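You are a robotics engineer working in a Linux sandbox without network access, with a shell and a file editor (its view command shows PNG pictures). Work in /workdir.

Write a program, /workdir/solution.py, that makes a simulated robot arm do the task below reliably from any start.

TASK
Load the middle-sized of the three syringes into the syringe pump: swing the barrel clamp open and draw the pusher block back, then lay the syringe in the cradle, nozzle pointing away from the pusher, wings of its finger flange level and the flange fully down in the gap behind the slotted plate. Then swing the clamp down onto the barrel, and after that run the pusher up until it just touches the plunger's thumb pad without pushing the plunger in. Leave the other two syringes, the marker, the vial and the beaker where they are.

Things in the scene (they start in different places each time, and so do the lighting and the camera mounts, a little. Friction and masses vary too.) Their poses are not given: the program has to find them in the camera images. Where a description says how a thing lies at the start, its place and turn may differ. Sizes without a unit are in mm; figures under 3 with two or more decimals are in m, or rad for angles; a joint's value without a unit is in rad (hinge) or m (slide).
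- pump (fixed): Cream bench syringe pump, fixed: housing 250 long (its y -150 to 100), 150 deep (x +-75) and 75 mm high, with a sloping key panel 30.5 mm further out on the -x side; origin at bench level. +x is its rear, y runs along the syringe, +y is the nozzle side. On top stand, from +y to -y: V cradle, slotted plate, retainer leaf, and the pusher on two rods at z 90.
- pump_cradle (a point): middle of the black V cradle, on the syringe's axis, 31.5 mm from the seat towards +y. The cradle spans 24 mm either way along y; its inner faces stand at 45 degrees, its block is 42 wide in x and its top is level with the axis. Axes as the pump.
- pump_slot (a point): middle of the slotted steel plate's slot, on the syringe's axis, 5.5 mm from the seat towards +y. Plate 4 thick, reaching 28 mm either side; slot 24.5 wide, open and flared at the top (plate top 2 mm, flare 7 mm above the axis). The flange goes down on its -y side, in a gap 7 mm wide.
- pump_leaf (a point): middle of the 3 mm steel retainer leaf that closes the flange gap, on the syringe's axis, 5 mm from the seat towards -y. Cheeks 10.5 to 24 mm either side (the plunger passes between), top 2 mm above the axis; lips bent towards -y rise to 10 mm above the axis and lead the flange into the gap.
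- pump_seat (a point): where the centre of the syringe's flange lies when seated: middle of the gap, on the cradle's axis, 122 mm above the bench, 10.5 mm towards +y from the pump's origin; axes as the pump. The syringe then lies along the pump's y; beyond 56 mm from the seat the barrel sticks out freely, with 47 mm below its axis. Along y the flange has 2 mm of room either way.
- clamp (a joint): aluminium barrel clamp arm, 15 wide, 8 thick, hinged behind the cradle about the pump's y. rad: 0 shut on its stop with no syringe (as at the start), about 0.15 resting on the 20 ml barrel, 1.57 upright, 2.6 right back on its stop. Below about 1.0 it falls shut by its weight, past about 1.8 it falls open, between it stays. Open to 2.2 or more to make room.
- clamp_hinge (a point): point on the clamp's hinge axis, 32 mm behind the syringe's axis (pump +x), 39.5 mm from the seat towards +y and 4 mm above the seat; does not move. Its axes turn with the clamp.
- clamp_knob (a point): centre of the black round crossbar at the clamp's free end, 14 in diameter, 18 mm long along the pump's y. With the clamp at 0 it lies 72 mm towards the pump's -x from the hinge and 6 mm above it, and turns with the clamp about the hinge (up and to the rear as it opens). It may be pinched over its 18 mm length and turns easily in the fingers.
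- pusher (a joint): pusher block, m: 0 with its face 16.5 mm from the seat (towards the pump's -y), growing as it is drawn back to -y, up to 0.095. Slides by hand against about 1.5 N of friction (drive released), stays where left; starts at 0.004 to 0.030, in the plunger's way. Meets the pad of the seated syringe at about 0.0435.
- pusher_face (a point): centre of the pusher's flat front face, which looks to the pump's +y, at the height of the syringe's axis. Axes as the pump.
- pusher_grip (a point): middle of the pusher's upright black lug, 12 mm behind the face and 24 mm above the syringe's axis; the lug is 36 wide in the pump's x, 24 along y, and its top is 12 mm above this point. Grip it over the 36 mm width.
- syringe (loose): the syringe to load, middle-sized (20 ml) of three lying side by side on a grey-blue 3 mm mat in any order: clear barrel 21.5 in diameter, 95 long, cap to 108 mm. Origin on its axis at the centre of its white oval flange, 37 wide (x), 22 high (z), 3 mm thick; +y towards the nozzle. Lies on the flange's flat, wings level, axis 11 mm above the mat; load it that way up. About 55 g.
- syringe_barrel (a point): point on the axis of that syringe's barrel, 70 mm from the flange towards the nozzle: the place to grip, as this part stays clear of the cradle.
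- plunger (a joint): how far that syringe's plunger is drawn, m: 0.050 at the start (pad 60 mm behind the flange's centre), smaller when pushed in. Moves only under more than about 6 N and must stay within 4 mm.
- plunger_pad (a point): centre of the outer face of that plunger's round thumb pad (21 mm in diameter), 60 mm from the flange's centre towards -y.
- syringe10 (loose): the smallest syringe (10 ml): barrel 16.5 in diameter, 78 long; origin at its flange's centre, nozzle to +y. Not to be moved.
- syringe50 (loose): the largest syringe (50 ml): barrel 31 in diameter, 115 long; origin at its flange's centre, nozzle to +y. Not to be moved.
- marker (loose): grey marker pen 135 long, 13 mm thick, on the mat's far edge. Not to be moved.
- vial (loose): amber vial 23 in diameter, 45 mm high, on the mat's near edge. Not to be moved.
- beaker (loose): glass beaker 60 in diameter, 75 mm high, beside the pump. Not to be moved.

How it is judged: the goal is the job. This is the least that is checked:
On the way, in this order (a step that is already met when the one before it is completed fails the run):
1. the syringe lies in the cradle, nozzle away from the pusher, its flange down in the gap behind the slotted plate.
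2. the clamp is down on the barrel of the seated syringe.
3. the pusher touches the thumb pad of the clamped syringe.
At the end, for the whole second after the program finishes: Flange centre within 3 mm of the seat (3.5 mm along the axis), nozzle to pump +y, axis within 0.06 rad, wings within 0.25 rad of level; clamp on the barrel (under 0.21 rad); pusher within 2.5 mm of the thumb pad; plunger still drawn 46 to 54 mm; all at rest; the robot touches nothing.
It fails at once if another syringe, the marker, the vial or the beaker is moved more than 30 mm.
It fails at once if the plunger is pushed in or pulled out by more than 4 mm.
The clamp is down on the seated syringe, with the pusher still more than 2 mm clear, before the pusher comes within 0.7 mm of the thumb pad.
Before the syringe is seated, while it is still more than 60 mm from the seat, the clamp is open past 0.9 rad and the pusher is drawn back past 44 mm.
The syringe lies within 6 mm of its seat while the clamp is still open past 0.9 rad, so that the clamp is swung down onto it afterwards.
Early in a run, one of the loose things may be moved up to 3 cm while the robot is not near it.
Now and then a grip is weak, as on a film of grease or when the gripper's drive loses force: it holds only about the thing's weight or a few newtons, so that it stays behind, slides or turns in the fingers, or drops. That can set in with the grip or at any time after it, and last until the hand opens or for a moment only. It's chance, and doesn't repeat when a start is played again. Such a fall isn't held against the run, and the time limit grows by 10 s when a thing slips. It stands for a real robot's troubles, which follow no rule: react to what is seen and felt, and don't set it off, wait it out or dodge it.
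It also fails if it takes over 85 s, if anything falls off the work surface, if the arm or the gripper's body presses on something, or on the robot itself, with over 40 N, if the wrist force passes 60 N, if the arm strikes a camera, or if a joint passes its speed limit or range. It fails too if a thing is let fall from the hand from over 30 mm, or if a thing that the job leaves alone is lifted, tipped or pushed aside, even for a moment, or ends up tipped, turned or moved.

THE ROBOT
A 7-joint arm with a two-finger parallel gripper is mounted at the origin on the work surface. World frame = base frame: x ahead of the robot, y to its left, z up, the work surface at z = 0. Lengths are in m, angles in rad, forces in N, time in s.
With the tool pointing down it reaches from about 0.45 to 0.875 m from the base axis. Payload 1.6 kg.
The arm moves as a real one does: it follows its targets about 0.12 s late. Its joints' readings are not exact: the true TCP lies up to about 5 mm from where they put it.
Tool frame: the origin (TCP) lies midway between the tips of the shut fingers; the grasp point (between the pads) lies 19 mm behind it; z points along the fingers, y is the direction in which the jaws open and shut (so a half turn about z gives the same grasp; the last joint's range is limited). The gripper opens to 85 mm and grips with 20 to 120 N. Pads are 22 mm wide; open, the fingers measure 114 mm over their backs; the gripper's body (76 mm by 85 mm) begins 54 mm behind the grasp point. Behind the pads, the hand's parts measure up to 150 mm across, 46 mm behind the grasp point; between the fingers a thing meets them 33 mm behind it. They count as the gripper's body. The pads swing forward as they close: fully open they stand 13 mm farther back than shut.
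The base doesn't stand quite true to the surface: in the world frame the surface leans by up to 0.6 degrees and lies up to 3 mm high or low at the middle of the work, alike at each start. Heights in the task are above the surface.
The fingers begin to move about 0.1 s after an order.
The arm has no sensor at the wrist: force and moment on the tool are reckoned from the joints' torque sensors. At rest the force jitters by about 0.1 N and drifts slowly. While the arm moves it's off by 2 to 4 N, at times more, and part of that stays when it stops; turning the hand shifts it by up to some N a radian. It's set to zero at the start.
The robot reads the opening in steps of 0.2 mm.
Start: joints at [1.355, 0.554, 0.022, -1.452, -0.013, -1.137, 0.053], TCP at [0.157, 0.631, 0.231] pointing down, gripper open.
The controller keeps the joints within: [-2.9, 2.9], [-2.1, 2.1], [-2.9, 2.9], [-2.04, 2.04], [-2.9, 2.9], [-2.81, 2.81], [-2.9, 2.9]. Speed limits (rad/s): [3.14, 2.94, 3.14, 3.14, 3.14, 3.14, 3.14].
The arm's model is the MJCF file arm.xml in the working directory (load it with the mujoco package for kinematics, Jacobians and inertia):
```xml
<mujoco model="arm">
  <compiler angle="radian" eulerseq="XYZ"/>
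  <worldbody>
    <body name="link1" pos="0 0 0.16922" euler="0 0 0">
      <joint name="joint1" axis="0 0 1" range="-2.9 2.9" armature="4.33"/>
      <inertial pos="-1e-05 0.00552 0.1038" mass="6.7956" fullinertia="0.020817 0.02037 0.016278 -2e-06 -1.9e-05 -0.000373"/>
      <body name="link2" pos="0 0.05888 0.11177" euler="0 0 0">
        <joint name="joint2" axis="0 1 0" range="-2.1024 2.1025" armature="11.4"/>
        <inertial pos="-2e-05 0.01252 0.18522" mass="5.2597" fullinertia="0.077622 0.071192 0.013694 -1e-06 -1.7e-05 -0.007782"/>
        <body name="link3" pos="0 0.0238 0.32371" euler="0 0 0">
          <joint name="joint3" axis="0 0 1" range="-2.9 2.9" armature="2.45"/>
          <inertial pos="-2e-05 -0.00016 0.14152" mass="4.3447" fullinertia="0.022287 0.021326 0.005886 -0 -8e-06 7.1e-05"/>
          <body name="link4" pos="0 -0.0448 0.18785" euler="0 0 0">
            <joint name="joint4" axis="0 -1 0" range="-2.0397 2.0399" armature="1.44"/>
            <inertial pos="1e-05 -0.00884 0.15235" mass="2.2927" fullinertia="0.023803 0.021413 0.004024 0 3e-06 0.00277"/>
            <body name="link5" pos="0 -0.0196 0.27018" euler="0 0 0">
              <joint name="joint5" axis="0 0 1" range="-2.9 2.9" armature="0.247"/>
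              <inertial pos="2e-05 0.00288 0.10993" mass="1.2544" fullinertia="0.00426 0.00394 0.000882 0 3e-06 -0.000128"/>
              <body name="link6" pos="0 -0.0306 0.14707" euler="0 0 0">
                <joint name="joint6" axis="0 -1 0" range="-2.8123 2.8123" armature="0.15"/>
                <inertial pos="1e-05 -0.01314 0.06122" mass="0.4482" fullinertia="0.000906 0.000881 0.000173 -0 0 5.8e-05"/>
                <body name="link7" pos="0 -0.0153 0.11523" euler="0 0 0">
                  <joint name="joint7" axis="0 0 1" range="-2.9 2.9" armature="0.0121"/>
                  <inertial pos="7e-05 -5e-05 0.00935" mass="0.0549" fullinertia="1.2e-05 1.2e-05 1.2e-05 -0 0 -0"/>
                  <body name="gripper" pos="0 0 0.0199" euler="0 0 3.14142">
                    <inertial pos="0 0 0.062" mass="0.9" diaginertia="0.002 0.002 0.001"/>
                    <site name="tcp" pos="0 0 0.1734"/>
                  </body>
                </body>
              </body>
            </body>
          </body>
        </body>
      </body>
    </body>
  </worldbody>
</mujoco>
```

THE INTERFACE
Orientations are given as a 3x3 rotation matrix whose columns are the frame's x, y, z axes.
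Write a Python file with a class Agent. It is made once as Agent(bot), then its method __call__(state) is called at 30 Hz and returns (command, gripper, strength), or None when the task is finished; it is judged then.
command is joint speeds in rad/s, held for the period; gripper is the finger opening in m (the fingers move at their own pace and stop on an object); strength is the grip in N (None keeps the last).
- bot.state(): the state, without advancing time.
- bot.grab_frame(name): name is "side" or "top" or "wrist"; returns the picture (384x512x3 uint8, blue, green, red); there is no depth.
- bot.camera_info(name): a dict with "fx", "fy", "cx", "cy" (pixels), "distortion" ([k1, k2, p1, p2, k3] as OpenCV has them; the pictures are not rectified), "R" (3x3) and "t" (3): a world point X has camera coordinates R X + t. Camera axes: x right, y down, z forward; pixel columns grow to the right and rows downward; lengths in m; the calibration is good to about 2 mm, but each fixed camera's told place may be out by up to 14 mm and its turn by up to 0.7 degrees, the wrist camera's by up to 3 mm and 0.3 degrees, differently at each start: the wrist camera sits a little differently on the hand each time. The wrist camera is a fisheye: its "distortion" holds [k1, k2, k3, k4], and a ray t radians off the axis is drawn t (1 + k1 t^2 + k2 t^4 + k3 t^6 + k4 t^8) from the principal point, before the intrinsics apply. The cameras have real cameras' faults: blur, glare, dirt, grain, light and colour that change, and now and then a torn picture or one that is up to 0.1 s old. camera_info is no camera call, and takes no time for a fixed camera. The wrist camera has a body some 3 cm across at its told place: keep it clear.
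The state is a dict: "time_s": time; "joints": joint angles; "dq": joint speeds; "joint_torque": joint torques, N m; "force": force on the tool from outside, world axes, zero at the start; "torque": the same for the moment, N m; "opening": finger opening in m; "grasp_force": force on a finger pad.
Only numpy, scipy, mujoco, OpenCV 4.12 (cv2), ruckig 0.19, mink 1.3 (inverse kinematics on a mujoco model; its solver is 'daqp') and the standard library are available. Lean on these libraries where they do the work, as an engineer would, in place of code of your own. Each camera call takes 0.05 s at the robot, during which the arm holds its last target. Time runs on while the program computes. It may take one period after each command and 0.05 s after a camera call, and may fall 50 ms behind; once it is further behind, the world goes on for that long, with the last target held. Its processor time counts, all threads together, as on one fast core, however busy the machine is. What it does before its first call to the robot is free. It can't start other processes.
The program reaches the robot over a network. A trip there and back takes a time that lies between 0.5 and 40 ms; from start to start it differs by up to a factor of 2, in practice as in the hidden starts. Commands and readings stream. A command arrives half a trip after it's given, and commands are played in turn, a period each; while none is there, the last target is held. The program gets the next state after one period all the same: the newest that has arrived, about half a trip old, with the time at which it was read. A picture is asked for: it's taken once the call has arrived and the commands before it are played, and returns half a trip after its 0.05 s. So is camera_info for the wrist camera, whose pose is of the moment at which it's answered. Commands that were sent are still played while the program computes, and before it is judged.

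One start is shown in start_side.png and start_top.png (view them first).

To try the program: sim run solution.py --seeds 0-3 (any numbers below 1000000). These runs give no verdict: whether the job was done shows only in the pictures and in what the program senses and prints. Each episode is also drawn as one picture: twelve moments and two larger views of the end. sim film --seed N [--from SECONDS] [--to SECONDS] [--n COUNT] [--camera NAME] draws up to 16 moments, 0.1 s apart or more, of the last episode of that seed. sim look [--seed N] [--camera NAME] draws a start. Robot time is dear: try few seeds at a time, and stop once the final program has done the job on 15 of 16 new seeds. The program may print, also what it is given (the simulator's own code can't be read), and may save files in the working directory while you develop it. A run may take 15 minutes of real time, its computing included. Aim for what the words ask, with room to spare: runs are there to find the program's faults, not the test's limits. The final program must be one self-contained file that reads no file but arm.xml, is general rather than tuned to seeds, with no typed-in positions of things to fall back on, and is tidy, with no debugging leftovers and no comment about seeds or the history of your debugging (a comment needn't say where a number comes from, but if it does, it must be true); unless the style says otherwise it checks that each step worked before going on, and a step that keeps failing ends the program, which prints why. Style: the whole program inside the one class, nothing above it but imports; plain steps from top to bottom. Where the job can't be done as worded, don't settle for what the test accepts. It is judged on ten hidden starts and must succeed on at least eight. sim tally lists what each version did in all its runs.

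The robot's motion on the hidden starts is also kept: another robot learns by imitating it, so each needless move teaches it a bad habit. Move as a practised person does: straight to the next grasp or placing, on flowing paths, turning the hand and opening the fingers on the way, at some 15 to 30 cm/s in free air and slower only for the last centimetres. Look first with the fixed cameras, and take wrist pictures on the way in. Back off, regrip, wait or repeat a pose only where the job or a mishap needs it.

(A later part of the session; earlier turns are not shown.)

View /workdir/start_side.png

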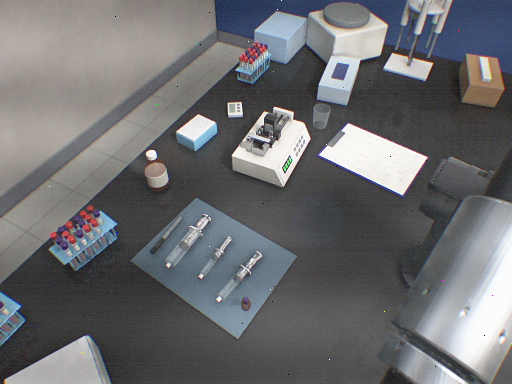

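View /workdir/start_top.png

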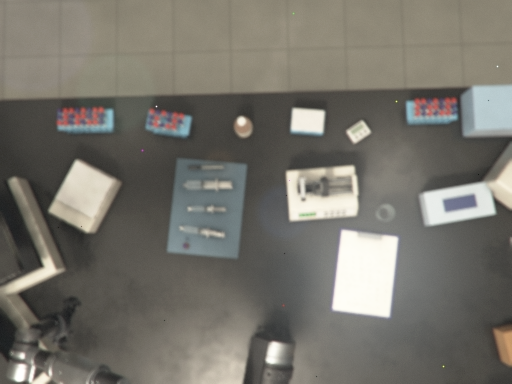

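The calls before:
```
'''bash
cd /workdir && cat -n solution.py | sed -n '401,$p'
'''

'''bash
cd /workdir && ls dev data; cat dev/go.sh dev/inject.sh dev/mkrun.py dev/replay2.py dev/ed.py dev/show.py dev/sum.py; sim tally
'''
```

```text
   401	        pose[2] = max(pose[2], self.pump[2] + height)
   402	        return pose
   403	
   404	    def hand_pose(self, frame):
   405	        """A frame as a pose, with the yaw unwrapped into the range of the last joint."""
   406	        pose = self.pose_of(frame)
   407	        bearing = np.arctan2(pose[1], pose[0])
   408	        pose[5] = bearing + (pose[5] - bearing + np.pi) % (2 * np.pi) - np.pi
   409	        return pose
   410	
   411	    def hand(self, state):
   412	        self.measured.update(state["joints"])
   413	        tcp = self.measured.get_transform_frame_to_world("tcp", "site").as_matrix()
   414	        return tcp @ np.diag([1.0, -1, -1, 1])
   415	
   416	    def clamp_frame(self, angle):
   417	        return self.matrix((0.032, 0.0395, 0.004, 0, angle, 0))
   418	
   419	    @staticmethod
   420	    def matrix(pose):
   421	        frame = np.eye(4)
   422	        frame[:3, :3], frame[:3, 3] = Rotation.from_euler("XYZ", pose[3:6]).as_matrix(), pose[:3]
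   423	        return frame
   424	
   425	    @staticmethod
   426	    def pose_of(frame):
   427	        return np.r_[frame[:3, 3], Rotation.from_matrix(frame[:3, :3]).as_euler("XYZ")]
   428	
   429	    # ---------------------------------------------------------------- motion
   430	
   431	    def travel(self, goal, opening):
   432	        """Up, over and down in one flowing path, setting the fingers once they are clear."""
   433	        close_by = np.linalg.norm((goal - self.pose)[:2]) < 0.06 and abs(goal[5] - self.pose[5]) < 0.5
   434	        height = max(self.pose[2], goal[2]) - self.pump[2] if close_by else self.CLEAR_HEIGHT
   435	        top = self.pump[2] + height
   436	        path = self.path((self.raised(height), self.FAST, 0.010),
   437	                         (self.raised(height, goal), self.FAST, max(0.010, 0.8 * (top - goal[2] - 0.035))),
   438	                         (goal, self.NEAR, 0))
   439	        clear = np.argmax(path[:, 2] > top - 0.012)
   440	        yield from self.follow(path[:clear])
   441	        self.opening = opening
   442	        yield from self.follow(path[clear:])
   443	
   444	    def move(self, *legs):
   445	        yield from self.follow(self.path(*legs))
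   446	
   447	    def path(self, *legs):
   448	        """Legs are (goal, speed, corner): when 'corner' of one is left, as much of the next is done."""
   449	        path, start = np.tile(self.pose, (900, 1)), self.pose
   450	        begin = end = handover = corner = 0
   451	        for goal, speed, next_corner in legs:
   452	            change = goal - start
   453	            length = max(np.linalg.norm(change[:3]), 0.14 * np.linalg.norm(change[3:]))
   454	            shares = self.profile(length, speed)
   455	            begin = max(begin, handover - np.sum(shares * length < corner))
   456	            path[begin:] += np.outer(np.pad(shares, (0, len(path) - begin - len(shares)), "edge"), change)
   457	            start, corner, end = goal, next_corner, max(end, begin + len(shares))
   458	            handover = begin + np.sum((1 - shares) * length > corner)
   459	        return path[:end]
   460	
   461	    def profile(self, length, speed):
   462	        """The share of a way that is covered after each period."""
   463	        length = max(length, 1e-6)
   464	        request, trajectory = ruckig.InputParameter(1), ruckig.Trajectory(1)
   465	        request.current_position, request.target_position = [0.0], [length]
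   466	        request.max_velocity, request.max_acceleration, request.max_jerk = [speed], [0.7], [4.0]
   467	        ruckig.Ruckig(1).calculate(request, trajectory)
   468	        times = np.arange(self.PERIOD, trajectory.duration, self.PERIOD)
   469	        return np.array([trajectory.at_time(t)[0][0] / length for t in times] + [1.0])
   470	
   471	    def follow(self, path, touch=None, until=None, firm=False):
   472	        """Follows a path while feeling for knocks and slips.
   473	
   474	        It ends early once the hand exerts the force 'touch', or once until() is true.
   475	        """
   476	        unloaded = np.mean(self.forces[-5:], axis=0)
   477	        for pose in path:
   478	            step = pose - self.pose
   479	            yield self.command(pose)
   480	            if np.linalg.norm(self.state["force"] - np.median(self.forces[-15:], axis=0)) > 25:
   481	                self.stop_pressing()
   482	                raise self.Failed("the hand has run into something")
   483	            if touch is not None and (unloaded - self.state["force"]) @ touch > touch @ touch:
   484	                return self.stop_pressing()
   485	            if until and until():
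   486	                return
   487	            try:
   488	                self.feel_grip(firm)
   489	            except self.Failed:
   490	                for share in (0.8, 0.6, 0.4, 0.2):      # brake
   491	                    yield self.command(self.pose + share * step)
   492	                raise
   493	
   494	    def stop_pressing(self):
   495	        self.pose = np.r_[self.hand(self.state)[:3, 3] - self.give[:3], self.pose[3:]]
   496	
   497	    def settle(self, speed=0.005):
   498	        """Lets the arm, which follows late, come to rest."""
   499	        yield from self.wait(0.07)
   500	        for _ in range(10):
   501	            before = self.hand(self.state)
   502	            yield from self.wait(0.07)
   503	            if np.linalg.norm((self.hand(self.state) - before)[:3, 3]) < 0.07 * speed:
   504	                break
   505	
   506	    def wait(self, seconds):
   507	        for _ in range(round(seconds / self.PERIOD)):
   508	            yield self.command(self.pose)
   509	
   510	    def command(self, pose):
   511	        if self.give_axes is not None:
   512	            load = self.give_axes @ self.give_axes.T @ (self.state["force"] - self.free_force)
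   513	            excess = load * (1 - 3 / max(np.linalg.norm(load), 3))      # the reading is good to about 3 N
   514	            self.give[:3] = np.clip(self.give[:3] + excess * self.PERIOD / 7000, -0.004, 0.004)
   515	        self.pose, before = np.array(pose), self.target.q
   516	        tcp = self.matrix(self.pose + self.give) @ np.diag([1.0, -1, -1, 1])
   517	        self.reach_task.set_target(mink.SE3.from_matrix(tcp))
   518	        for _ in range(2):
   519	            step = mink.solve_ik(self.target, [self.reach_task, self.elbow_task], 1.0, "daqp",
   520	                                 damping=1e-9, limits=self.limits)
   521	            self.target.integrate_inplace(step, 1.0)
   522	        speeds = (self.target.q - before) / self.PERIOD
   523	        speeds /= max(1.0, np.abs(speeds).max() / 2.6)
   524	        self.target.update(before + speeds * self.PERIOD)
   525	        return speeds, self.opening, self.strength
   526	
   527	    # ---------------------------------------------------------------- finding things
   528	
   529	    def calibrate_wrist_camera(self):
   530	        """Finds how the camera sits on the hand from where it sees the finger pads."""
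   531	        self.lens = self.bot.camera_info("wrist")
   532	        told = np.eye(4)
   533	        told[:3, :3], told[:3, 3] = self.lens["R"], self.lens["t"]
   534	        self.hand_to_camera = told @ self.hand(self.state)
   535	        eye = self.matrix((*np.linalg.inv(self.hand_to_camera)[:3, 3], 0, 0, 0))
   536	        error = lambda x: eye @ self.matrix(x) @ np.linalg.inv(eye)
   537	        pads = self.pad_parts(self.state["opening"])
   538	        for _ in range(self.TRIES):
   539	            view = self.look("wrist")
   540	            x, match = self.fit(view, lambda x: self.placed(pads, view["hand"] @ error(x)), np.zeros(6),
   541	                                [0.0015] * 3 + [0.0025] * 3, (9, 8, 6, 4, 3, 2, 2))
   542	            if match > 0.55:
   543	                self.hand_to_camera = self.hand_to_camera @ error(x)
   544	                return
   545	        raise self.Failed("the wrist camera can't make out the finger pads")
   546	
   547	    def find_pump(self):
   548	        """Finds the pump and the mat anywhere within the arm's reach, to a centimetre or two."""
   549	        top, side = self.look("top"), self.look("side")
   550	        sketch, ahead = self.pump_sketch(), (0.55, 0)
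   551	        score, pose = self.search(top, sketch, self.BENCH, (*ahead, self.SEAT_HEIGHT), 0.42,
   552	                                  np.arange(-np.pi, np.pi, 0.1), 0.007, level=0.075)[0]
   553	        if score < 0.3:
   554	            raise self.Failed("the top camera shows no pump")
   555	        turns = pose[5] + np.linspace(-0.1, 0.1, 7)
   556	        poses = [self.search(view, sketch, self.BENCH, pose, 0.06, turns, 0.004, level=0.075)[0][1] for view in (top, side)]
   557	        self.pump, self.pump_from_side = np.mean(poses, axis=0), poses[1]
   558	        mat = [(self.box((-172, 172), (-132, 132), (0,)), self.MAT)]
   559	        self.mat = self.search(top, mat, self.BENCH, (*ahead, 0.003), 0.45, np.arange(0, np.pi, 0.1), 0.008)[0][1]
   560	
   561	    def find_syringe(self):
   562	        """Finds the syringe on the mat, or again near where it was, as it may have been nudged."""
   563	        view = self.look("side")
   564	        if self.syringe is None:
   565	            self.syringe = self.search_bench(view, self.mat[:2], 0.18)[0][1]
   566	        else:
   567	            self.syringe = self.search_bench(view, self.syringe[:2], 0.06, self.syringe[5] + np.linspace(-0.35, 0.35, 11))[0][1]
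   568	
   569	    def search_bench(self, view, around, reach, turns=None):
   570	        turns = np.arange(-np.pi, np.pi, 0.07) if turns is None else turns
   571	        error = np.zeros(6)
   572	        if view["name"] == "side":      # the pump shows by how much this camera is out
   573	            error[:2] = (self.pump - self.pump_from_side)[:2]
   574	        found = self.search(view, self.syringe_parts(False), self.MAT, (*(around - error[:2]), self.AXIS_ON_MAT),
   575	                            reach, turns, 0.003)
   576	        return [(score, pose + error) for score, pose in found]
   577	
   578	    def track_lying_syringe(self, view):
   579	        turns = self.syringe[5] + np.linspace(-0.15, 0.15, 9)
   580	        guess = self.search(view, self.syringe_parts(False), self.MAT, self.syringe, 0.04, turns, 0.0015)[0][1]
   581	        (marked, marked_match), (plain, plain_match) = [
   582	            self.fit(view, lambda x: self.placed(self.syringe_parts(marks), self.matrix(x)), guess,
   583	                     (0.003, 0.003, 0.003, 0.004, 0.004, 0.03), (4, 3, 2, 2), self.MAT) for marks in (True, False)]
   584	        if max(marked_match, plain_match) < 0.5:
   585	            return False
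   586	        self.scale_up = marked_match > plain_match - 0.12
   587	        self.syringe = marked if self.scale_up else plain
   588	        return True
   589	
   590	    def track_syringe_in_cradle(self, view, anywhere=False):
   591	        """Looks for it about the seat or, 'anywhere', also further off and with its flange up."""
   592	        model = lambda x: self.scene(view, syringe=self.matrix(self.pump) @ self.matrix(x))
   593	        shifts, lifts = (np.arange(-0.03, 0.031, 0.002), np.arange(0, 0.025, 0.006)) if anywhere else (np.arange(-0.003, 0.0031, 0.001), [0])
   594	        guesses = np.array([(0, y, z, -z / 0.055, 0, 0) for y in shifts for z in lifts])
   595	        spread = np.array([0.0005, 0.002, 0.0015, 0.015, 0.05, 0.01]) * (1 + anywhere)
   596	        x, match = self.fit(view, model, self.best_of(view, model, guesses), spread)
   597	        if match > 0.45:
   598	            self.syringe = self.pose_of(self.matrix(self.pump) @ self.matrix(x))
   599	        return match > 0.45
   600	
   601	    def measure_gap(self, low, high, with_pump=False):
   602	        """The gap between pusher and thumb pad, and the syringe's shift from the seat towards the nozzle."""
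   603	        frame = lambda x: self.matrix(self.pump) @ self.matrix((x[0], x[1], 0, 0, 0, 0))
   604	        shifts = np.c_[np.zeros(7), np.linspace(-0.003, 0.003, 7)]
   605	        for _ in range(self.TRIES):
   606	            view = self.look("wrist")
   607	            self.scan_pusher(view, low, high)
   608	            if with_pump:
   609	                self.track_pump(view)
   610	            model = lambda x: self.scene(view, pusher=x[0])
   611	            (self.pusher,), pusher_match = self.fit(view, model, [self.pusher], [0.002])
   612	            model = lambda x: self.scene(view, syringe=frame(x))
   613	            x, syringe_match = self.fit(view, model, self.best_of(view, model, shifts), (0.0005, 0.002))
   614	            if min(pusher_match, syringe_match) > 0.4:
   615	                self.syringe = self.pose_of(frame(x))
   616	                return self.pusher - self.PUSHER_AT_PAD + x[1], x[1]
   617	        raise self.Failed("the wrist camera can't make out pusher and syringe")
   618	
   619	    def scan_pusher(self, view, low, high):
   620	        positions = np.arange(low, high + 0.001, 0.0015)[:, None]
   621	        self.pusher, = self.best_of(view, lambda x: self.scene(view, pusher=x[0]), positions)
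   622	
   623	    def track_pump(self, view, spread=(0.0004, 0.0003, 0.0004, 0.002, 0.002, 0.001), reaches=(3, 3, 2)):
   624	        x, match = self.fit(view, lambda x: self.scene(view, pump=x[:6], pusher=x[6]),
   625	                            np.r_[self.pump, self.pusher], (*spread, 0.002), reaches)
   626	        if match > 0.5:
   627	            self.pump, self.pusher = x[:6], x[6]
   628	        return match > 0.5
   629	
   630	    # ---------------------------------------------------------------- shapes
   631	
   632	    def scene(self, view, pump=None, pusher=None, clamp=None, syringe=None):
   633	        """What the wrist camera should see at the pump, each part covering those before it."""
   634	        pump = self.matrix(self.pump if pump is None else pump)
   635	        pusher = self.pusher if pusher is None else pusher
   636	        clamp = self.clamp if clamp is None else clamp
   637	        if syringe is None and self.held is not None:
   638	            syringe = self.held_frame(view["hand"])
   639	        elif syringe is None and self.seated:
   640	            syringe = self.matrix(self.syringe)
   641	        parts = self.placed(self.pump_parts(pusher), pump)
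   642	        if self.in_pump((*view["eye"], 0, 0, 0))[1] < -self.pusher:
   643	            parts.pop()     # the pusher's face is turned away
   644	        if syringe is not None:
   645	            over_pump = np.linalg.norm(syringe[:2, 3] - pump[:2, 3]) < 0.1 and syringe[2, 3] > 0.05
   646	            parts += self.placed(self.syringe_parts(self.scale_up, dull_body=over_pump), syringe)
   647	        parts += self.placed(self.clamp_parts(), pump @ self.clamp_frame(clamp))
   648	        half = 500 * view["opening"]
< truncated lines 249-258 >
...        length, cradle = (-159.7, 89.2), (7.5, 55.4)
   659	        return [
   660	            (np.vstack([box((-74.6, 74.6), length, (-122, -48.2)), box((-105.2,), length, (-122, -109.6))]), self.WHITE),
   661	            (np.vstack([box((-83,), (-5, 56), (-63,)), box((-93,), (-5, 56), (-85,))]), self.GREEN),
   662	            (box((-35.9, 35.9), (-158, -148.5), (-47, -15)), self.WHITE),
   663	            (self.rod((-144.5, -6.5), 3.3) - (0, 0, 32), self.BLACK),
   664	            (box((-8, 8), (-147, -139), (-38, -26)), self.DULL),
   665	            (box((-27, 27), (-10, 7.5), (-38, 5)), self.DULL),
   666	            (box((-33.4, 33.4), (face - 25.1, face - 1.3), (-43, -17)), self.BLACK),
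   667	            (box((-33.4, 33.4), (face - 25.1, face - 1.3), (-17,)), self.GLOSS),
   668	            *[(np.vstack([box((x,), cradle, (1.2,)), box((0,), cradle, (-15,))]), self.BLACK) for x in (-17.5, 17.5)],
   669	            (box((-28, 28), (3.5, 9), (-17, 2)), self.DULL),
   670	            (box((-17.2, 17.2), (face - 23.2, face - 1.1), (-17, 35.7)), self.BLACK),
   671	            (box((-17.2, 17.2), (face - 23.2, face - 1.1), (35.7,)), self.GLOSS),
   672	            (box((-14.3, 14.3), (face,), (-14.7, 14.7)), self.STEEL)]
   673	
   674	    def pump_sketch(self):
   675	        """The pump as it stands at the start, for finding it from afar."""
   676	        clamp = [(1000 * points, shade) for points, shade in self.placed(self.clamp_parts(), self.clamp_frame(0))]
   677	        return self.pump_parts(self.pusher)[:-1] + clamp
   678	
   679	    def clamp_parts(self):
   680	        return [(self.rod((-8.6, 8.6), 6.8) + (-72, 0, 6), self.BLACK), (self.box((-66, 8), (-7.1, 7.1), (9.3,)), self.WHITE)]
   681	
   682	    def syringe_parts(self, marks, dull_body=False):
   683	        """Barrel, plunger, stopper and cap; flange and thumb pad; graduations."""
   684	        box, rod = self.box, self.rod
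   685	        body = [(rod((0, 95), 10.65), self.CLEAR), (box((-7.9, 7.9), (-59, 30), (0,)), self.WHITE),
   686	                (rod((30.2, 38), 9.5), self.RUBBER), (rod((95, 108), 5.5), self.WHITE)]
   687	        ends = [(rod((-1.6, 1.6), 11) * (18.6 / 11, 1, 1), self.WHITE), (rod((-60, -57.2), 10.4), self.WHITE)]
   688	        if dull_body:       # against the pump these may look lighter or darker
   689	            body, ends[1] = [(points, self.DULL) for points, _ in body], (ends[1][0], self.DULL)
   690	        lines = [(box((-3, 3) if k % 2 else (-5.4, 5.4), (17.5 + 6 * k, 18.5 + 6 * k), (10.9,)), self.BLACK) for k in range(11)]
   691	        return body + ends + (lines if marks else [])
   692	
   693	    def pad_parts(self, opening):
   694	        half = 500 * opening
   695	        tip = 57.6 - np.sqrt(57.5 ** 2 - (half - 5.7) ** 2)     # the pads swing back as they open
   696	        return [(np.vstack([self.box((-10.9, 10.9), y, (tip + 3.6, tip + 37)), self.box((-7.3, 7.3), y, (tip,))]), self.GLOSS)
   697	                for y in ((half, half + 6.6), (-half, -half - 6.6))]
   698	
   699	    @staticmethod
   700	    def box(x, y, z):
   701	        return np.array(list(itertools.product(x, y, z)), float)
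   702	
   703	    @staticmethod
   704	    def rod(ends, radius):
   705	        angle = np.tile(np.linspace(0, 2 * np.pi, 24, endpoint=False), 2)
   706	        return np.stack([radius * np.cos(angle), np.repeat(ends, 24), radius * np.sin(angle)], axis=1)
   707	
   708	    @staticmethod
   709	    def placed(parts, frame):
   710	        """Parts in mm as parts in the world."""
   711	        return [(points / 1000 @ frame[:3, :3].T + frame[:3, 3], shade) for points, shade in parts]
   712	
   713	    # ---------------------------------------------------------------- pictures
   714	
   715	    def look(self, name):
   716	        """A picture together with its camera's calibration."""
   717	        image = self.bot.grab_frame(name)
   718	        if name == "wrist":
   719	            state = self.bot.state()
   720	            hand = self.hand(state)
   721	            camera = self.hand_to_camera @ np.linalg.inv(hand)
   722	            grey = cv2.GaussianBlur(cv2.transform(np.float32(image), np.array([[0, 0.5, 0.5]])), (0, 0), 0.7)
   723	            view = dict(self.lens, R=camera[:3, :3], t=camera[:3, 3], grey=grey, hand=hand, opening=state["opening"])
   724	        else:
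   725	            view = self.bot.camera_info(name)
   726	        return dict(view, name=name, image=image, eye=-view["R"].T @ view["t"])
   727	
   728	    @staticmethod
   729	    def project(view, points):
   730	        seen = points @ view["R"].T + view["t"]
   731	        k = view["distortion"]
   732	        off_axis = np.hypot(seen[..., 0], seen[..., 1]) + 1e-12
   733	        ray = np.arctan2(off_axis, seen[..., 2]) if len(k) == 4 else off_axis / seen[..., 2]
   734	        scale = ray * (1 + k[0] * ray ** 2 + k[1] * ray ** 4) / off_axis
   735	        return seen[..., :2] * scale[..., None] * (view["fx"], view["fy"]) + (view["cx"], view["cy"])
   736	
   737	    @staticmethod
   738	    def detail(image):
   739	        """Local differences of brightness and colour, evened out against glare and shade."""
   740	        channels = cv2.transform(image, np.array([[0, 0.5, 0.5], [-2, 0, 2], [-1, 2, -1]]))
   741	        channels -= cv2.GaussianBlur(channels, (0, 0), 2)
   742	        energy = cv2.GaussianBlur(cv2.transform(channels ** 2, np.ones((1, 3))), (0, 0), 3)
   743	        return channels / np.sqrt(energy + 25)[..., None]
   744	
   745	    def search(self, view, parts, ground, guess, reach, turns, cell, level=None):
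   746	        """Template search on a level plan of the picture: (score, pose) for each turn, best first."""
   747	        centre, level = np.array(guess[:3]), guess[2] if level is None else level
   748	        eye = view["eye"] - centre
   749	        corners = np.vstack([points[:, :2] for points, _ in parts]) / 1000
   750	        low, high = corners.min(axis=0) - 5 * cell, corners.max(axis=0) + 5 * cell
   751	        size, steps = np.int32((high - low) / cell), int(reach / cell)
   752	
   753	        half = reach + np.linalg.norm(np.maximum(-low, high))
   754	        grid = np.arange(-half, half, cell)
   755	        x, y = np.meshgrid(centre[0] + grid, centre[1] + grid)
   756	        pixels = np.float32(self.project(view, np.dstack([x, y, np.full_like(x, level)])))
   757	        blur = max(0.4, 0.5 * cell * view["fx"] / np.linalg.norm(eye))
   758	        image = cv2.GaussianBlur(np.float32(view["image"]), (0, 0), blur)
   759	        plan = self.detail(cv2.remap(image, pixels, None, cv2.INTER_LINEAR, borderMode=cv2.BORDER_REPLICATE))
   760	
   761	        found = []
   762	        for turn in turns:
   763	            rotation = Rotation.from_euler("z", turn).as_matrix()
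   764	            source = rotation.T @ eye
   765	            drawing = np.full((3 * size[1], 3 * size[0], 3), ground, np.uint8)
   766	            for points, shade in parts:
   767	                rays = points / 1000 - source
   768	                flat = source[:2] + rays[:, :2] * (level - centre[2] - source[2]) / rays[:, 2:]
   769	                hull = cv2.convexHull(np.int32(((flat - low) / cell * 3 + 1) * 16))
   770	                cv2.fillConvexPoly(drawing, hull, shade, shift=4)
   771	            template = np.float32(cv2.resize(drawing, size, interpolation=cv2.INTER_AREA))
   772	            template = self.detail(cv2.GaussianBlur(template, (0, 0), 0.6))
   773	            rotation = rotation[:2, :2]
   774	            warp = np.c_[rotation, (rotation @ (low - steps * cell) + half) / cell]
   775	            turned = cv2.warpAffine(plan, warp, size + 2 * steps, flags=cv2.INTER_LINEAR | cv2.WARP_INVERSE_MAP)
   776	            _, score, _, peak = cv2.minMaxLoc(cv2.matchTemplate(turned, template, cv2.TM_CCOEFF_NORMED))
   777	            place = centre[:2] + rotation @ (np.array(peak) - steps) * cell
   778	            found.append((score, np.r_[place, centre[2], 0, 0, turn]))
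   779	        return sorted(found, key=lambda item: -item[0])
   780	
   781	    def outline(self, view, parts, wanted, ground):
   782	        """Points along the visible outlines of the wanted parts, some 3 pixels apart.
   783	
   784	        Returns the two corners that each point lies between and its share of the way, its pixel,
   785	        its outward normal, the sign of the step in brightness (0 if any) and its weight.
   786	        """
   787	        owner = np.zeros(view["grey"].shape, np.uint8)
   788	        rows, offset = [np.zeros((0, 9))], 0
   789	        for number, (points, shade) in enumerate(parts, 1):
   790	            seen = points @ view["R"].T + view["t"]
   791	            offset += len(points)
   792	            if np.any(np.hypot(seen[:, 0], seen[:, 1]) > 4 * seen[:, 2]):
   793	                continue        # far to the side of the view
   794	            flat = np.float32(seen[:, :2] / seen[:, 2:])
   795	            first = cv2.convexHull(flat, returnPoints=False).ravel()
   796	            second = np.roll(first, -1)
   797	            length = np.linalg.norm(flat[second] - flat[first], axis=1) * view["fx"] / 3
   798	            count = np.ceil(length).astype(int)
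   799	            edge = np.repeat(np.arange(len(first)), count)
   800	            share = (np.arange(len(edge)) - (np.cumsum(count) - count)[edge] + 0.5) / count[edge]
   801	            first, second = first[edge], second[edge]
   802	            along = points[second] - points[first]
   803	            pixel, further = self.project(view, points[first] + along * [share[:, None], share[:, None] + 1e-3])
   804	            cv2.fillPoly(owner, [np.int32(pixel * 8)], number, shift=3)
   805	            if wanted[number - 1] and shade not in (self.DULL, self.GREEN):
   806	                rows.append(np.c_[np.c_[first, second] + offset - len(points), share, pixel, (further - pixel)[:, ::-1] * (1, -1),
   807	                                  length[edge] / count[edge], np.full(len(edge), number)])
   808	        rows = np.vstack(rows)
   809	        rows = rows[np.all((rows[:, 3:5] > 8) & (rows[:, 3:5] < (504, 308)), axis=1)]     # above the knuckles
   810	        pixel, normal, number = rows[:, 3:5], rows[:, 5:7], rows[:, 8].astype(int)
   811	        normal /= np.linalg.norm(normal, axis=1, keepdims=True)
   812	        inner, outer = (owner[tuple(np.int32(pixel + way * normal + 0.5).T[::-1])] for way in (-1, 2.5))
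   813	        brightness = np.array([ground[2]] + [shade[2] for _, shade in parts])
   814	        step = brightness[outer] - brightness[number]
   815	        glossy = np.array([shade == self.GLOSS for _, shade in parts])[number - 1]
   816	        keep = (inner <= number) & (outer < number) & (glossy | (np.abs(step) > 22))
   817	        sign = np.sign(step) * ~glossy
   818	        return [column[keep] for column in (rows[:, :2].astype(int), rows[:, 2:3], pixel, normal, sign, rows[:, 7])]
   819	
   820	    @staticmethod
   821	    def nearest_edges(view, pixel, normal, sign, reach):
   822	        """How far along each normal the picture has its edge, and how distinct that is (0 to 1)."""
   823	        way = np.arange(-reach - 1.5, reach + 1.6, 0.5)
   824	        lines = np.float32(pixel[:, None] + way[:, None] * normal[:, None])
   825	        profile = cv2.remap(view["grey"], lines, None, cv2.INTER_LINEAR, borderMode=cv2.BORDER_REPLICATE)
   826	        slope, way = profile[:, 2:] - profile[:, :-2], way[1:-1]
   827	        slope = np.maximum(np.where(sign[:, None], slope * sign[:, None], np.abs(slope)), 0)
   828	        peak = np.argmax((slope * np.exp(-0.5 * (way / reach) ** 2))[:, 2:-2], axis=1)[:, None] + np.arange(5)
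   829	        crest = np.take_along_axis(slope, peak, axis=1)
   830	        height = crest[:, 2]
   831	        distance = np.average(way[peak], axis=1, weights=np.maximum(crest - 0.3 * height[:, None], 1e-6))
   832	        return distance, height ** 2 / (height ** 2 + 25)
   833	
   834	    @staticmethod
   835	    def moving(parts, *variants):
   836	        return [any(not np.array_equal(points, other[k][0]) for other in variants) for k, (points, _) in enumerate(parts)]
   837	
   838	    def best_of(self, view, model, guesses, ground=BENCH):
   839	        """The guess for which the parts of model(guess) that differ lie best on the picture's edges."""
   840	        wanted, scores = self.moving(model(guesses[0]), model(guesses[-1])), []
   841	        for guess in guesses:
   842	            _, _, pixel, normal, sign, weight = self.outline(view, model(guess), wanted, ground)
   843	            if len(pixel) < 10:
   844	                scores.append(-np.inf)
   845	                continue
   846	            distance, distinct = self.nearest_edges(view, pixel, normal, sign, 2)
   847	            scores.append(weight @ (distinct * (np.abs(distance) < 1.5) - 0.5))
   848	        return guesses[np.argmax(scores)]
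   849	
   850	    def fit(self, view, model, guess, spread, reaches=(3, 2, 2), ground=BENCH):
   851	        """Adjusts model(x) to the picture's edges, held to the guess by its spread.
   852	
   853	        Edges are sought ever closer by ('reaches', in pixels). Returns x and the share of the
   854	        moving parts' outline that lies on edges.
   855	        """
   856	        corners = lambda parts: np.vstack([points for points, _ in parts])
   857	        guess, spread = np.array(guess), np.array(spread)
   858	        parts, variants = model(guess), [model(guess + 0.01 * step) for step in np.diag(spread)]
   859	        wanted, nudges = self.moving(parts, *variants), [corners(variant) for variant in variants] - corners(parts)
   860	        change = np.zeros(len(spread) + 1)      # in units of the spread; the last is glare's bloom
   861	        for reach in reaches:
   862	            parts = model(guess + change[:-1] * spread)
   863	            ends, share, pixel, normal, sign, weight = self.outline(view, parts, wanted, ground)
   864	            if len(pixel) < 10:
   865	                return guess, 0.0
   866	            distance, distinct = self.nearest_edges(view, pixel, normal, sign, reach)
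   867	            nudged = corners(parts) + nudges
   868	            moved = self.project(view, nudged[:, ends[:, 0]] * (1 - share) + nudged[:, ends[:, 1]] * share)
   869	            jacobian = np.c_[100 * np.sum((moved - pixel) * normal, axis=2).T, -0.3 * sign]
   870	            needed = distance + jacobian[:, :-1] @ change[:-1]
   871	            for _ in range(4):
   872	                miss = needed - jacobian @ change
   873	                weighted = jacobian.T * (weight * distinct / (1 + (miss / (0.3 * reach)) ** 2) / 1.5 ** 2)
   874	                change = np.linalg.solve(weighted @ jacobian + np.eye(len(change)), weighted @ needed)
   875	        return guess + change[:-1] * spread, np.average((np.abs(miss) < 1.2) * distinct, weights=weight)
```

```text
data:
m.png
m11.png
m12.png
m13.png
m14.png
m2.png
old
out.txt
p1.pkl
r0.pkl
r1.pkl
r11.pkl
r12.pkl
r13.pkl
r14.pkl
r2.pkl
r20.pkl
r21.pkl
r3.pkl
r4.pkl
r5.pkl
r6.pkl
r7.pkl
r8.pkl
s0.pkl
s1.pkl
s11.pkl
s12.pkl
s13.pkl
s14.pkl
s15.pkl
s16.pkl
s2.pkl
s4.pkl
s6.pkl
s9.pkl
wl.txt

dev:
a0.py
a1.py
ba.py
ba2.py
ba3.py
ba4.py
e1.py
e2.py
e3.py
e4.py
ed.py
g1.py
go.sh
head.py
inject.sh
lib.py
mkrun.py
plot.py
probe0.py
probe1.py
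replay.py
replay2.py
show.py
sum.py
t1.py
t2.py
t3.py
t4.py
t5.py
t6.py
v1.py
vis.py
x.py
z.py
#!/bin/bash
# usage: go.sh seeds [extra]
cd /workdir; python dev/mkrun.py $2; sim run run.py --seeds $1 > data/out.txt 2>&1
python - <<'P'
import re,os
seed=None
for l in open('data/out.txt'):
    m=re.match(r'seed (\d+):',l)
    if m: seed=m[1]
    m=re.search(r'LOG (\S+)',l)
    if m: os.replace(f'data/{m[1]}.pkl',f'data/r{seed}.pkl')
    else: print(l.rstrip().replace('peaks (forces smoothed over 0.04 s; joint_speed as a share of its limit)','peaks'))
P
#!/bin/bash
# inject.sh seed stage delay duration opening spoof
cat > /workdir/dev/x.py <<P
_B2=Agent
class Agent(_B2):
    _t0=None; _done=False; _good=None
    def __call__(s,st):
        on=s._t0 is not None and not s._done and st['time_s']>s._t0+$3
        if on and $6 and st['opening']>0.016: st=dict(st,opening=s._good['opening'],grasp_force=s._good['grasp_force'])
        elif not on: s._good=st
        r=super().__call__(st)
        if r is None: return r
        if s._t0 is None and '$2' in s._log[-1][3]: s._t0=st['time_s']; print('inject at',s._t0+$3)
        if on:
            if st['time_s']>s._t0+$3+$4 or r[1]>0: s._done=True
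            else: return r[0],$5,r[2]
        return r
P
/workdir/dev/go.sh $1 dev/x.py
# builds run.py = solution.py + a logging subclass
import sys
src=open('solution.py').read()
src+='''
import pickle as _pk, time as _t, os as _os, sys as _sys
_Base=Agent
class Agent(_Base):
    def __init__(s,bot):
        s._v=[]; s._log=[]; s._ev=[]; s._n=0
        super().__init__(bot)
    def look(s,name):
        v=super().look(name); v['_i']=len(s._v)
        s._v.append(dict({k:x for k,x in v.items() if k!='grey'},name=name,time=s.bot.state()['time_s'],st=s.bot.state(),who=_sys._getframe(1).f_code.co_name,
            mem={k:np.copy(getattr(s,k)) for k in ('pump','pusher','clamp','syringe','held','pose','seated','hand_to_camera') if getattr(s,k,None) is not None}))
        return v
    def fit(s,view,model,guess,spread,reaches=(3,2,2),ground=_Base.BENCH):
        t=_t.process_time(); r=super().fit(view,model,guess,spread,reaches,ground); t=_t.process_time()-t; p=model(r[0])
        s._ev.append(dict(kind='fit',i=view['_i'],who=_sys._getframe(1).f_code.co_name,guess=np.array(guess),x=np.array(r[0]),match=r[1],parts=p,wanted=s.moving(p,model(r[0]+1e-4)),ground=ground,cpu=t)); return r
    def best_of(s,view,*a,**k):
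        t=_t.process_time(); r=super().best_of(view,*a,**k)
        s._ev.append(dict(kind='best',i=view['_i'],who=_sys._getframe(1).f_code.co_name,x=r,match=0,cpu=_t.process_time()-t)); return r
    def search(s,view,*a,**k):
        t=_t.process_time(); r=super().search(view,*a,**k)
        s._ev.append(dict(kind='search',i=view['_i'],who=_sys._getframe(1).f_code.co_name,x=r[0][1],match=r[0][0],cpu=_t.process_time()-t)); return r
    def __call__(s,st):
        try: r=super().__call__(st)
        except Exception:
            import traceback; print(traceback.format_exc()); r=None
        g=s.steps; names=[]
        while g is not None and getattr(g,'gi_frame',None): names.append(g.gi_code.co_name); g=g.gi_yieldfrom
        s._log.append((st,s.pose.copy(),s.opening,'/'.join(n for n in names if n not in('job','attempt'))))
        if r is None:
            n='log_%d_%d'%(_t.time()*10%1e7,_os.getpid()); print('LOG',n); _pk.dump((s._v,s._ev,s._log),open('data/'+n+'.pkl','wb'))
        return r
'''
if len(sys.argv)>1: src+=open(sys.argv[1]).read()
open('run.py','w').write(src)
from show import *
import time
class Bot:
    def state(s): return s.st
def agent(V,i):
    b=Bot(); b.st=V[i]['st']; a=Agent(b); m=V[i]['mem']
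    a.pump=m['pump'].copy(); a.pusher=float(m['pusher']); a.clamp=float(m['clamp']); a.syringe=m['syringe'].copy(); a.seated=bool(m['seated']); a.held=m.get('held'); a.look=lambda n:V[i]
    return a
def margin(a,v,lo,hi):
    qs=np.arange(lo,hi,.0015); model=lambda x:a.scene(v,pusher=x); w=a.moving(model(qs[0]),model(qs[-1])); sc=[]
    for q in qs:
        _,_,px,n,sg,wt=a.outline(v,model(q),w,a.BENCH); d,c=a.nearest_edges(v,px,n,sg,2); sc.append(wt@(c*(abs(d)<1.5)-.5))
    sc=np.array(sc); k=sc.argmax(); return '%.1f(%.0f vs %.0f)'%(qs[k]*1e3,sc[k],sc[abs(qs-qs[k])>.0031].max())
if __name__=='__main__':
  for s in sys.argv[1:]:
    V,E,L=load(s); out=[]
    for i,v in enumerate(V):
        if v['who']=='approach_pump':
            a=agent(V,i); a.pump=[e for e in E if e['i']==i and e['kind']=='fit'][0]['x'][:6]; out.append('first '+margin(a,v,.002,.033))
        if v['who']=='draw_pusher_back': out.append('back '+margin(agent(V,i),v,.005,.072))
        if v['who'] in('measure_gap','run_pusher_up') :
            a=agent(V,i); 
            try: out.append('%s gap %.2f'%(margin(a,v,.035,.072),a.measure_gap(.04,.07)[0]*1e3))
            except Exception as x: out.append('fail')
    print(s,' | '.join(out))
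class Ed:
    def __init__(s): s.t=open('solution.py').read()
    def rep(s,a,b,n=1):
        assert s.t.count(a)>=1 and (n is None or s.t.count(a)==n),(a,s.t.count(a)); s.t=s.t.replace(a,b)
    def fn(s,name,new):
        import re
        a=s.t.index('    def %s('%name); m=re.compile(r'\n    (def |@|# ---)').search(s.t,a+5); b=m.start()+1 if m else len(s.t)
        s.t=s.t[:a]+(new.strip('\n')+'\n'+('\n' if m else '') if new else '')+s.t[b:]
    def save(s): open('solution.py','w').write(s.t)
import sys; sys.path.insert(0,'.')
from lib import *
from solution import Agent
import mujoco,mink
A=Agent.__new__(Agent); A.measured=mink.Configuration(mujoco.MjModel.from_xml_path('arm.xml'))
def load(s):
    V,E,L=pickle.load(open(f'data/r{s}.pkl','rb'))
    for v in V:
        if v['name']=='wrist': v['grey']=cv2.GaussianBlur(cv2.transform(np.float32(v['image']),np.array([[0,.5,.5]])),(0,0),.7)
    return V,E,L
def overlay(v,fits,k=2):
    im=cv2.resize(cv2.convertScaleAbs(v['image'],alpha=240/np.percentile(v['image'],99)),None,fx=k,fy=k,interpolation=cv2.INTER_CUBIC)
    for e in fits:
        _,_,px,n,sg,w=A.outline(v,e['parts'],e['wanted'],e['ground'])[:6]
        if not len(px): continue
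        d,q=A.nearest_edges(v,px,n,sg,2)
        for p,a,b in zip(px,d,q): cv2.circle(im,tuple(np.int32(((p+.5)*k-.5)*8)),7,(255,100,0) if b<.3 else (0,200,0) if abs(a)<1.2 else (0,0,255),-1,16,3)
    return im
def tile(ims,n):
    ims=ims+[0*ims[0]]*(-len(ims)%n); return np.vstack([np.hstack(ims[i:i+n]) for i in range(0,len(ims),n)])
if __name__=='__main__':
    V,E,L=load(sys.argv[1]); opt=sys.argv[2] if len(sys.argv)>2 else ''
    for e in E: print(e['i'],'%.1f'%V[e['i']]['time'],V[e['i']]['who'],e['kind'],e['who'],(e['x']*1000).round(1),'%.2f cpu %.3f'%(e['match'],e['cpu']))
    ims=[]
    for i,v in enumerate(V):
        if v['name']!='wrist' or i==0: continue
        im=overlay(v,list({e['who']:e for e in E if e['i']==i and e['kind']=='fit'}.values()))[:620,200:900].copy(); cv2.putText(im,'%d %s %.1f'%(i,v['who'],v['time']),(5,20),0,.7,(0,0,255),2); ims.append(im)
    cv2.imwrite('data/m.png',tile(ims,3 if len(ims)<10 else 4))
    if 'f' in opt:
        for st,p,o,n in L[::3]: print('%.1f'%st['time_s'],(p[:3]*1000).round(1),st['force'].round(1),'%.1f %.0f'%(st['opening']*1000,st['grasp_force']),n)
from show import *
def summary(s,verbose=False):
    V,E,L=load(s); F=[e for e in E if e['kind']=='fit']; g=lambda w:[e for e in F if e['who']==w]
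    S=[e for e in E if e['kind']=='search']
    print(s,'search',' '.join('%.2f'%e['match'] for e in S),'| pads %.2f pump'%F[0]['match'],' '.join('%.2f'%e['match'] for e in g('track_pump')),'| lying',' '.join('%.2f'%e['match'] for e in g('track_lying_syringe')))
    print('   hold',' '.join('%.2f/%.1f/%.0f'%(e['match'],e['x'][0]*1e3,e['x'][4]*1e3) for e in g('check_hold')),'| cradle',' '.join('%.2f/y%.1f/z%.1f/p%.0f'%(e['match'],e['x'][1]*1e3,e['x'][2]*1e3,e['x'][3]*1e3) for e in g('track_syringe_in_cradle')),'| clamp',' '.join('%.2f/%.3f'%(e['match'],e['x'][0]) for e in g('shut_clamp')),
      '| pusher/shift/gap',' '.join('%.2f,%.2f:%.2f/%.2f'%(e['match'],h['match'],h['x'][1]*1e3,(e['x'][0]-.0435+h['x'][1])*1e3) for e,h in zip(g('measure_gap')[::2],g('measure_gap')[1::2])),'| q0 %.1f'%(g('track_pump')[1]['x'][6]*1e3))
    return V,E,L
if __name__=='__main__':
    ims=[]
    for s in sys.argv[1:]:
        V,E,L=summary(s); v=[v for v in V if v['name']=='wrist'][-1]; im=v['image']
        im=cv2.resize(cv2.convertScaleAbs(im,alpha=240/np.percentile(im,99))[:270,190:380],None,fx=2.5,fy=2.5,interpolation=cv2.INTER_CUBIC); cv2.putText(im,s,(5,25),0,.8,(0,0,255),2); ims.append(im)
    cv2.imwrite('data/m.png',tile(ims,4))
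version 1, dev/probe0.py: 2 runs, on seeds 0-1; peak wrist force 0 N, highest fall 0 mm, largest shift of a thing to be left alone 0 mm
version 2, dev/probe1.py: 1 runs, on seeds 0; peak wrist force 2 N, highest fall 0 mm, largest shift of a thing to be left alone 0 mm
version 3, dev/probe0.py: 10 runs, on seeds 2,4,6,9,11-16; peak wrist force 0 N, highest fall 0 mm, largest shift of a thing to be left alone 0 mm
version 4, run.py: 1 runs, on seeds 0; peak wrist force 23 N, highest fall 0 mm, largest shift of a thing to be left alone 0 mm
version 5, run.py: 4 runs, on seeds 11-14; peak wrist force 22 N, highest fall 1 mm, largest shift of a thing to be left alone 0 mm
version 6, run.py: 4 runs, on seeds 1-4; peak wrist force 22 N, highest fall 0 mm, largest shift of a thing to be left alone 0 mm
version 7, run.py: 4 runs, on seeds 5-8; peak wrist force 13 N, highest fall 0 mm, largest shift of a thing to be left alone 0 mm
version 8, run.py: 1 runs, on seeds 20; peak wrist force 13 N, highest fall 0 mm, largest shift of a thing to be left alone 0 mm
version 9, run.py: 1 runs, on seeds 21; peak wrist force 15 N, highest fall 0 mm, largest shift of a thing to be left alone 0 mm
version 10, run.py: 1 runs, on seeds 21; peak wrist force 13 N, highest fall 85 mm, largest shift of a thing to be left alone 24 mm
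The program as it stands hasn't run.
```

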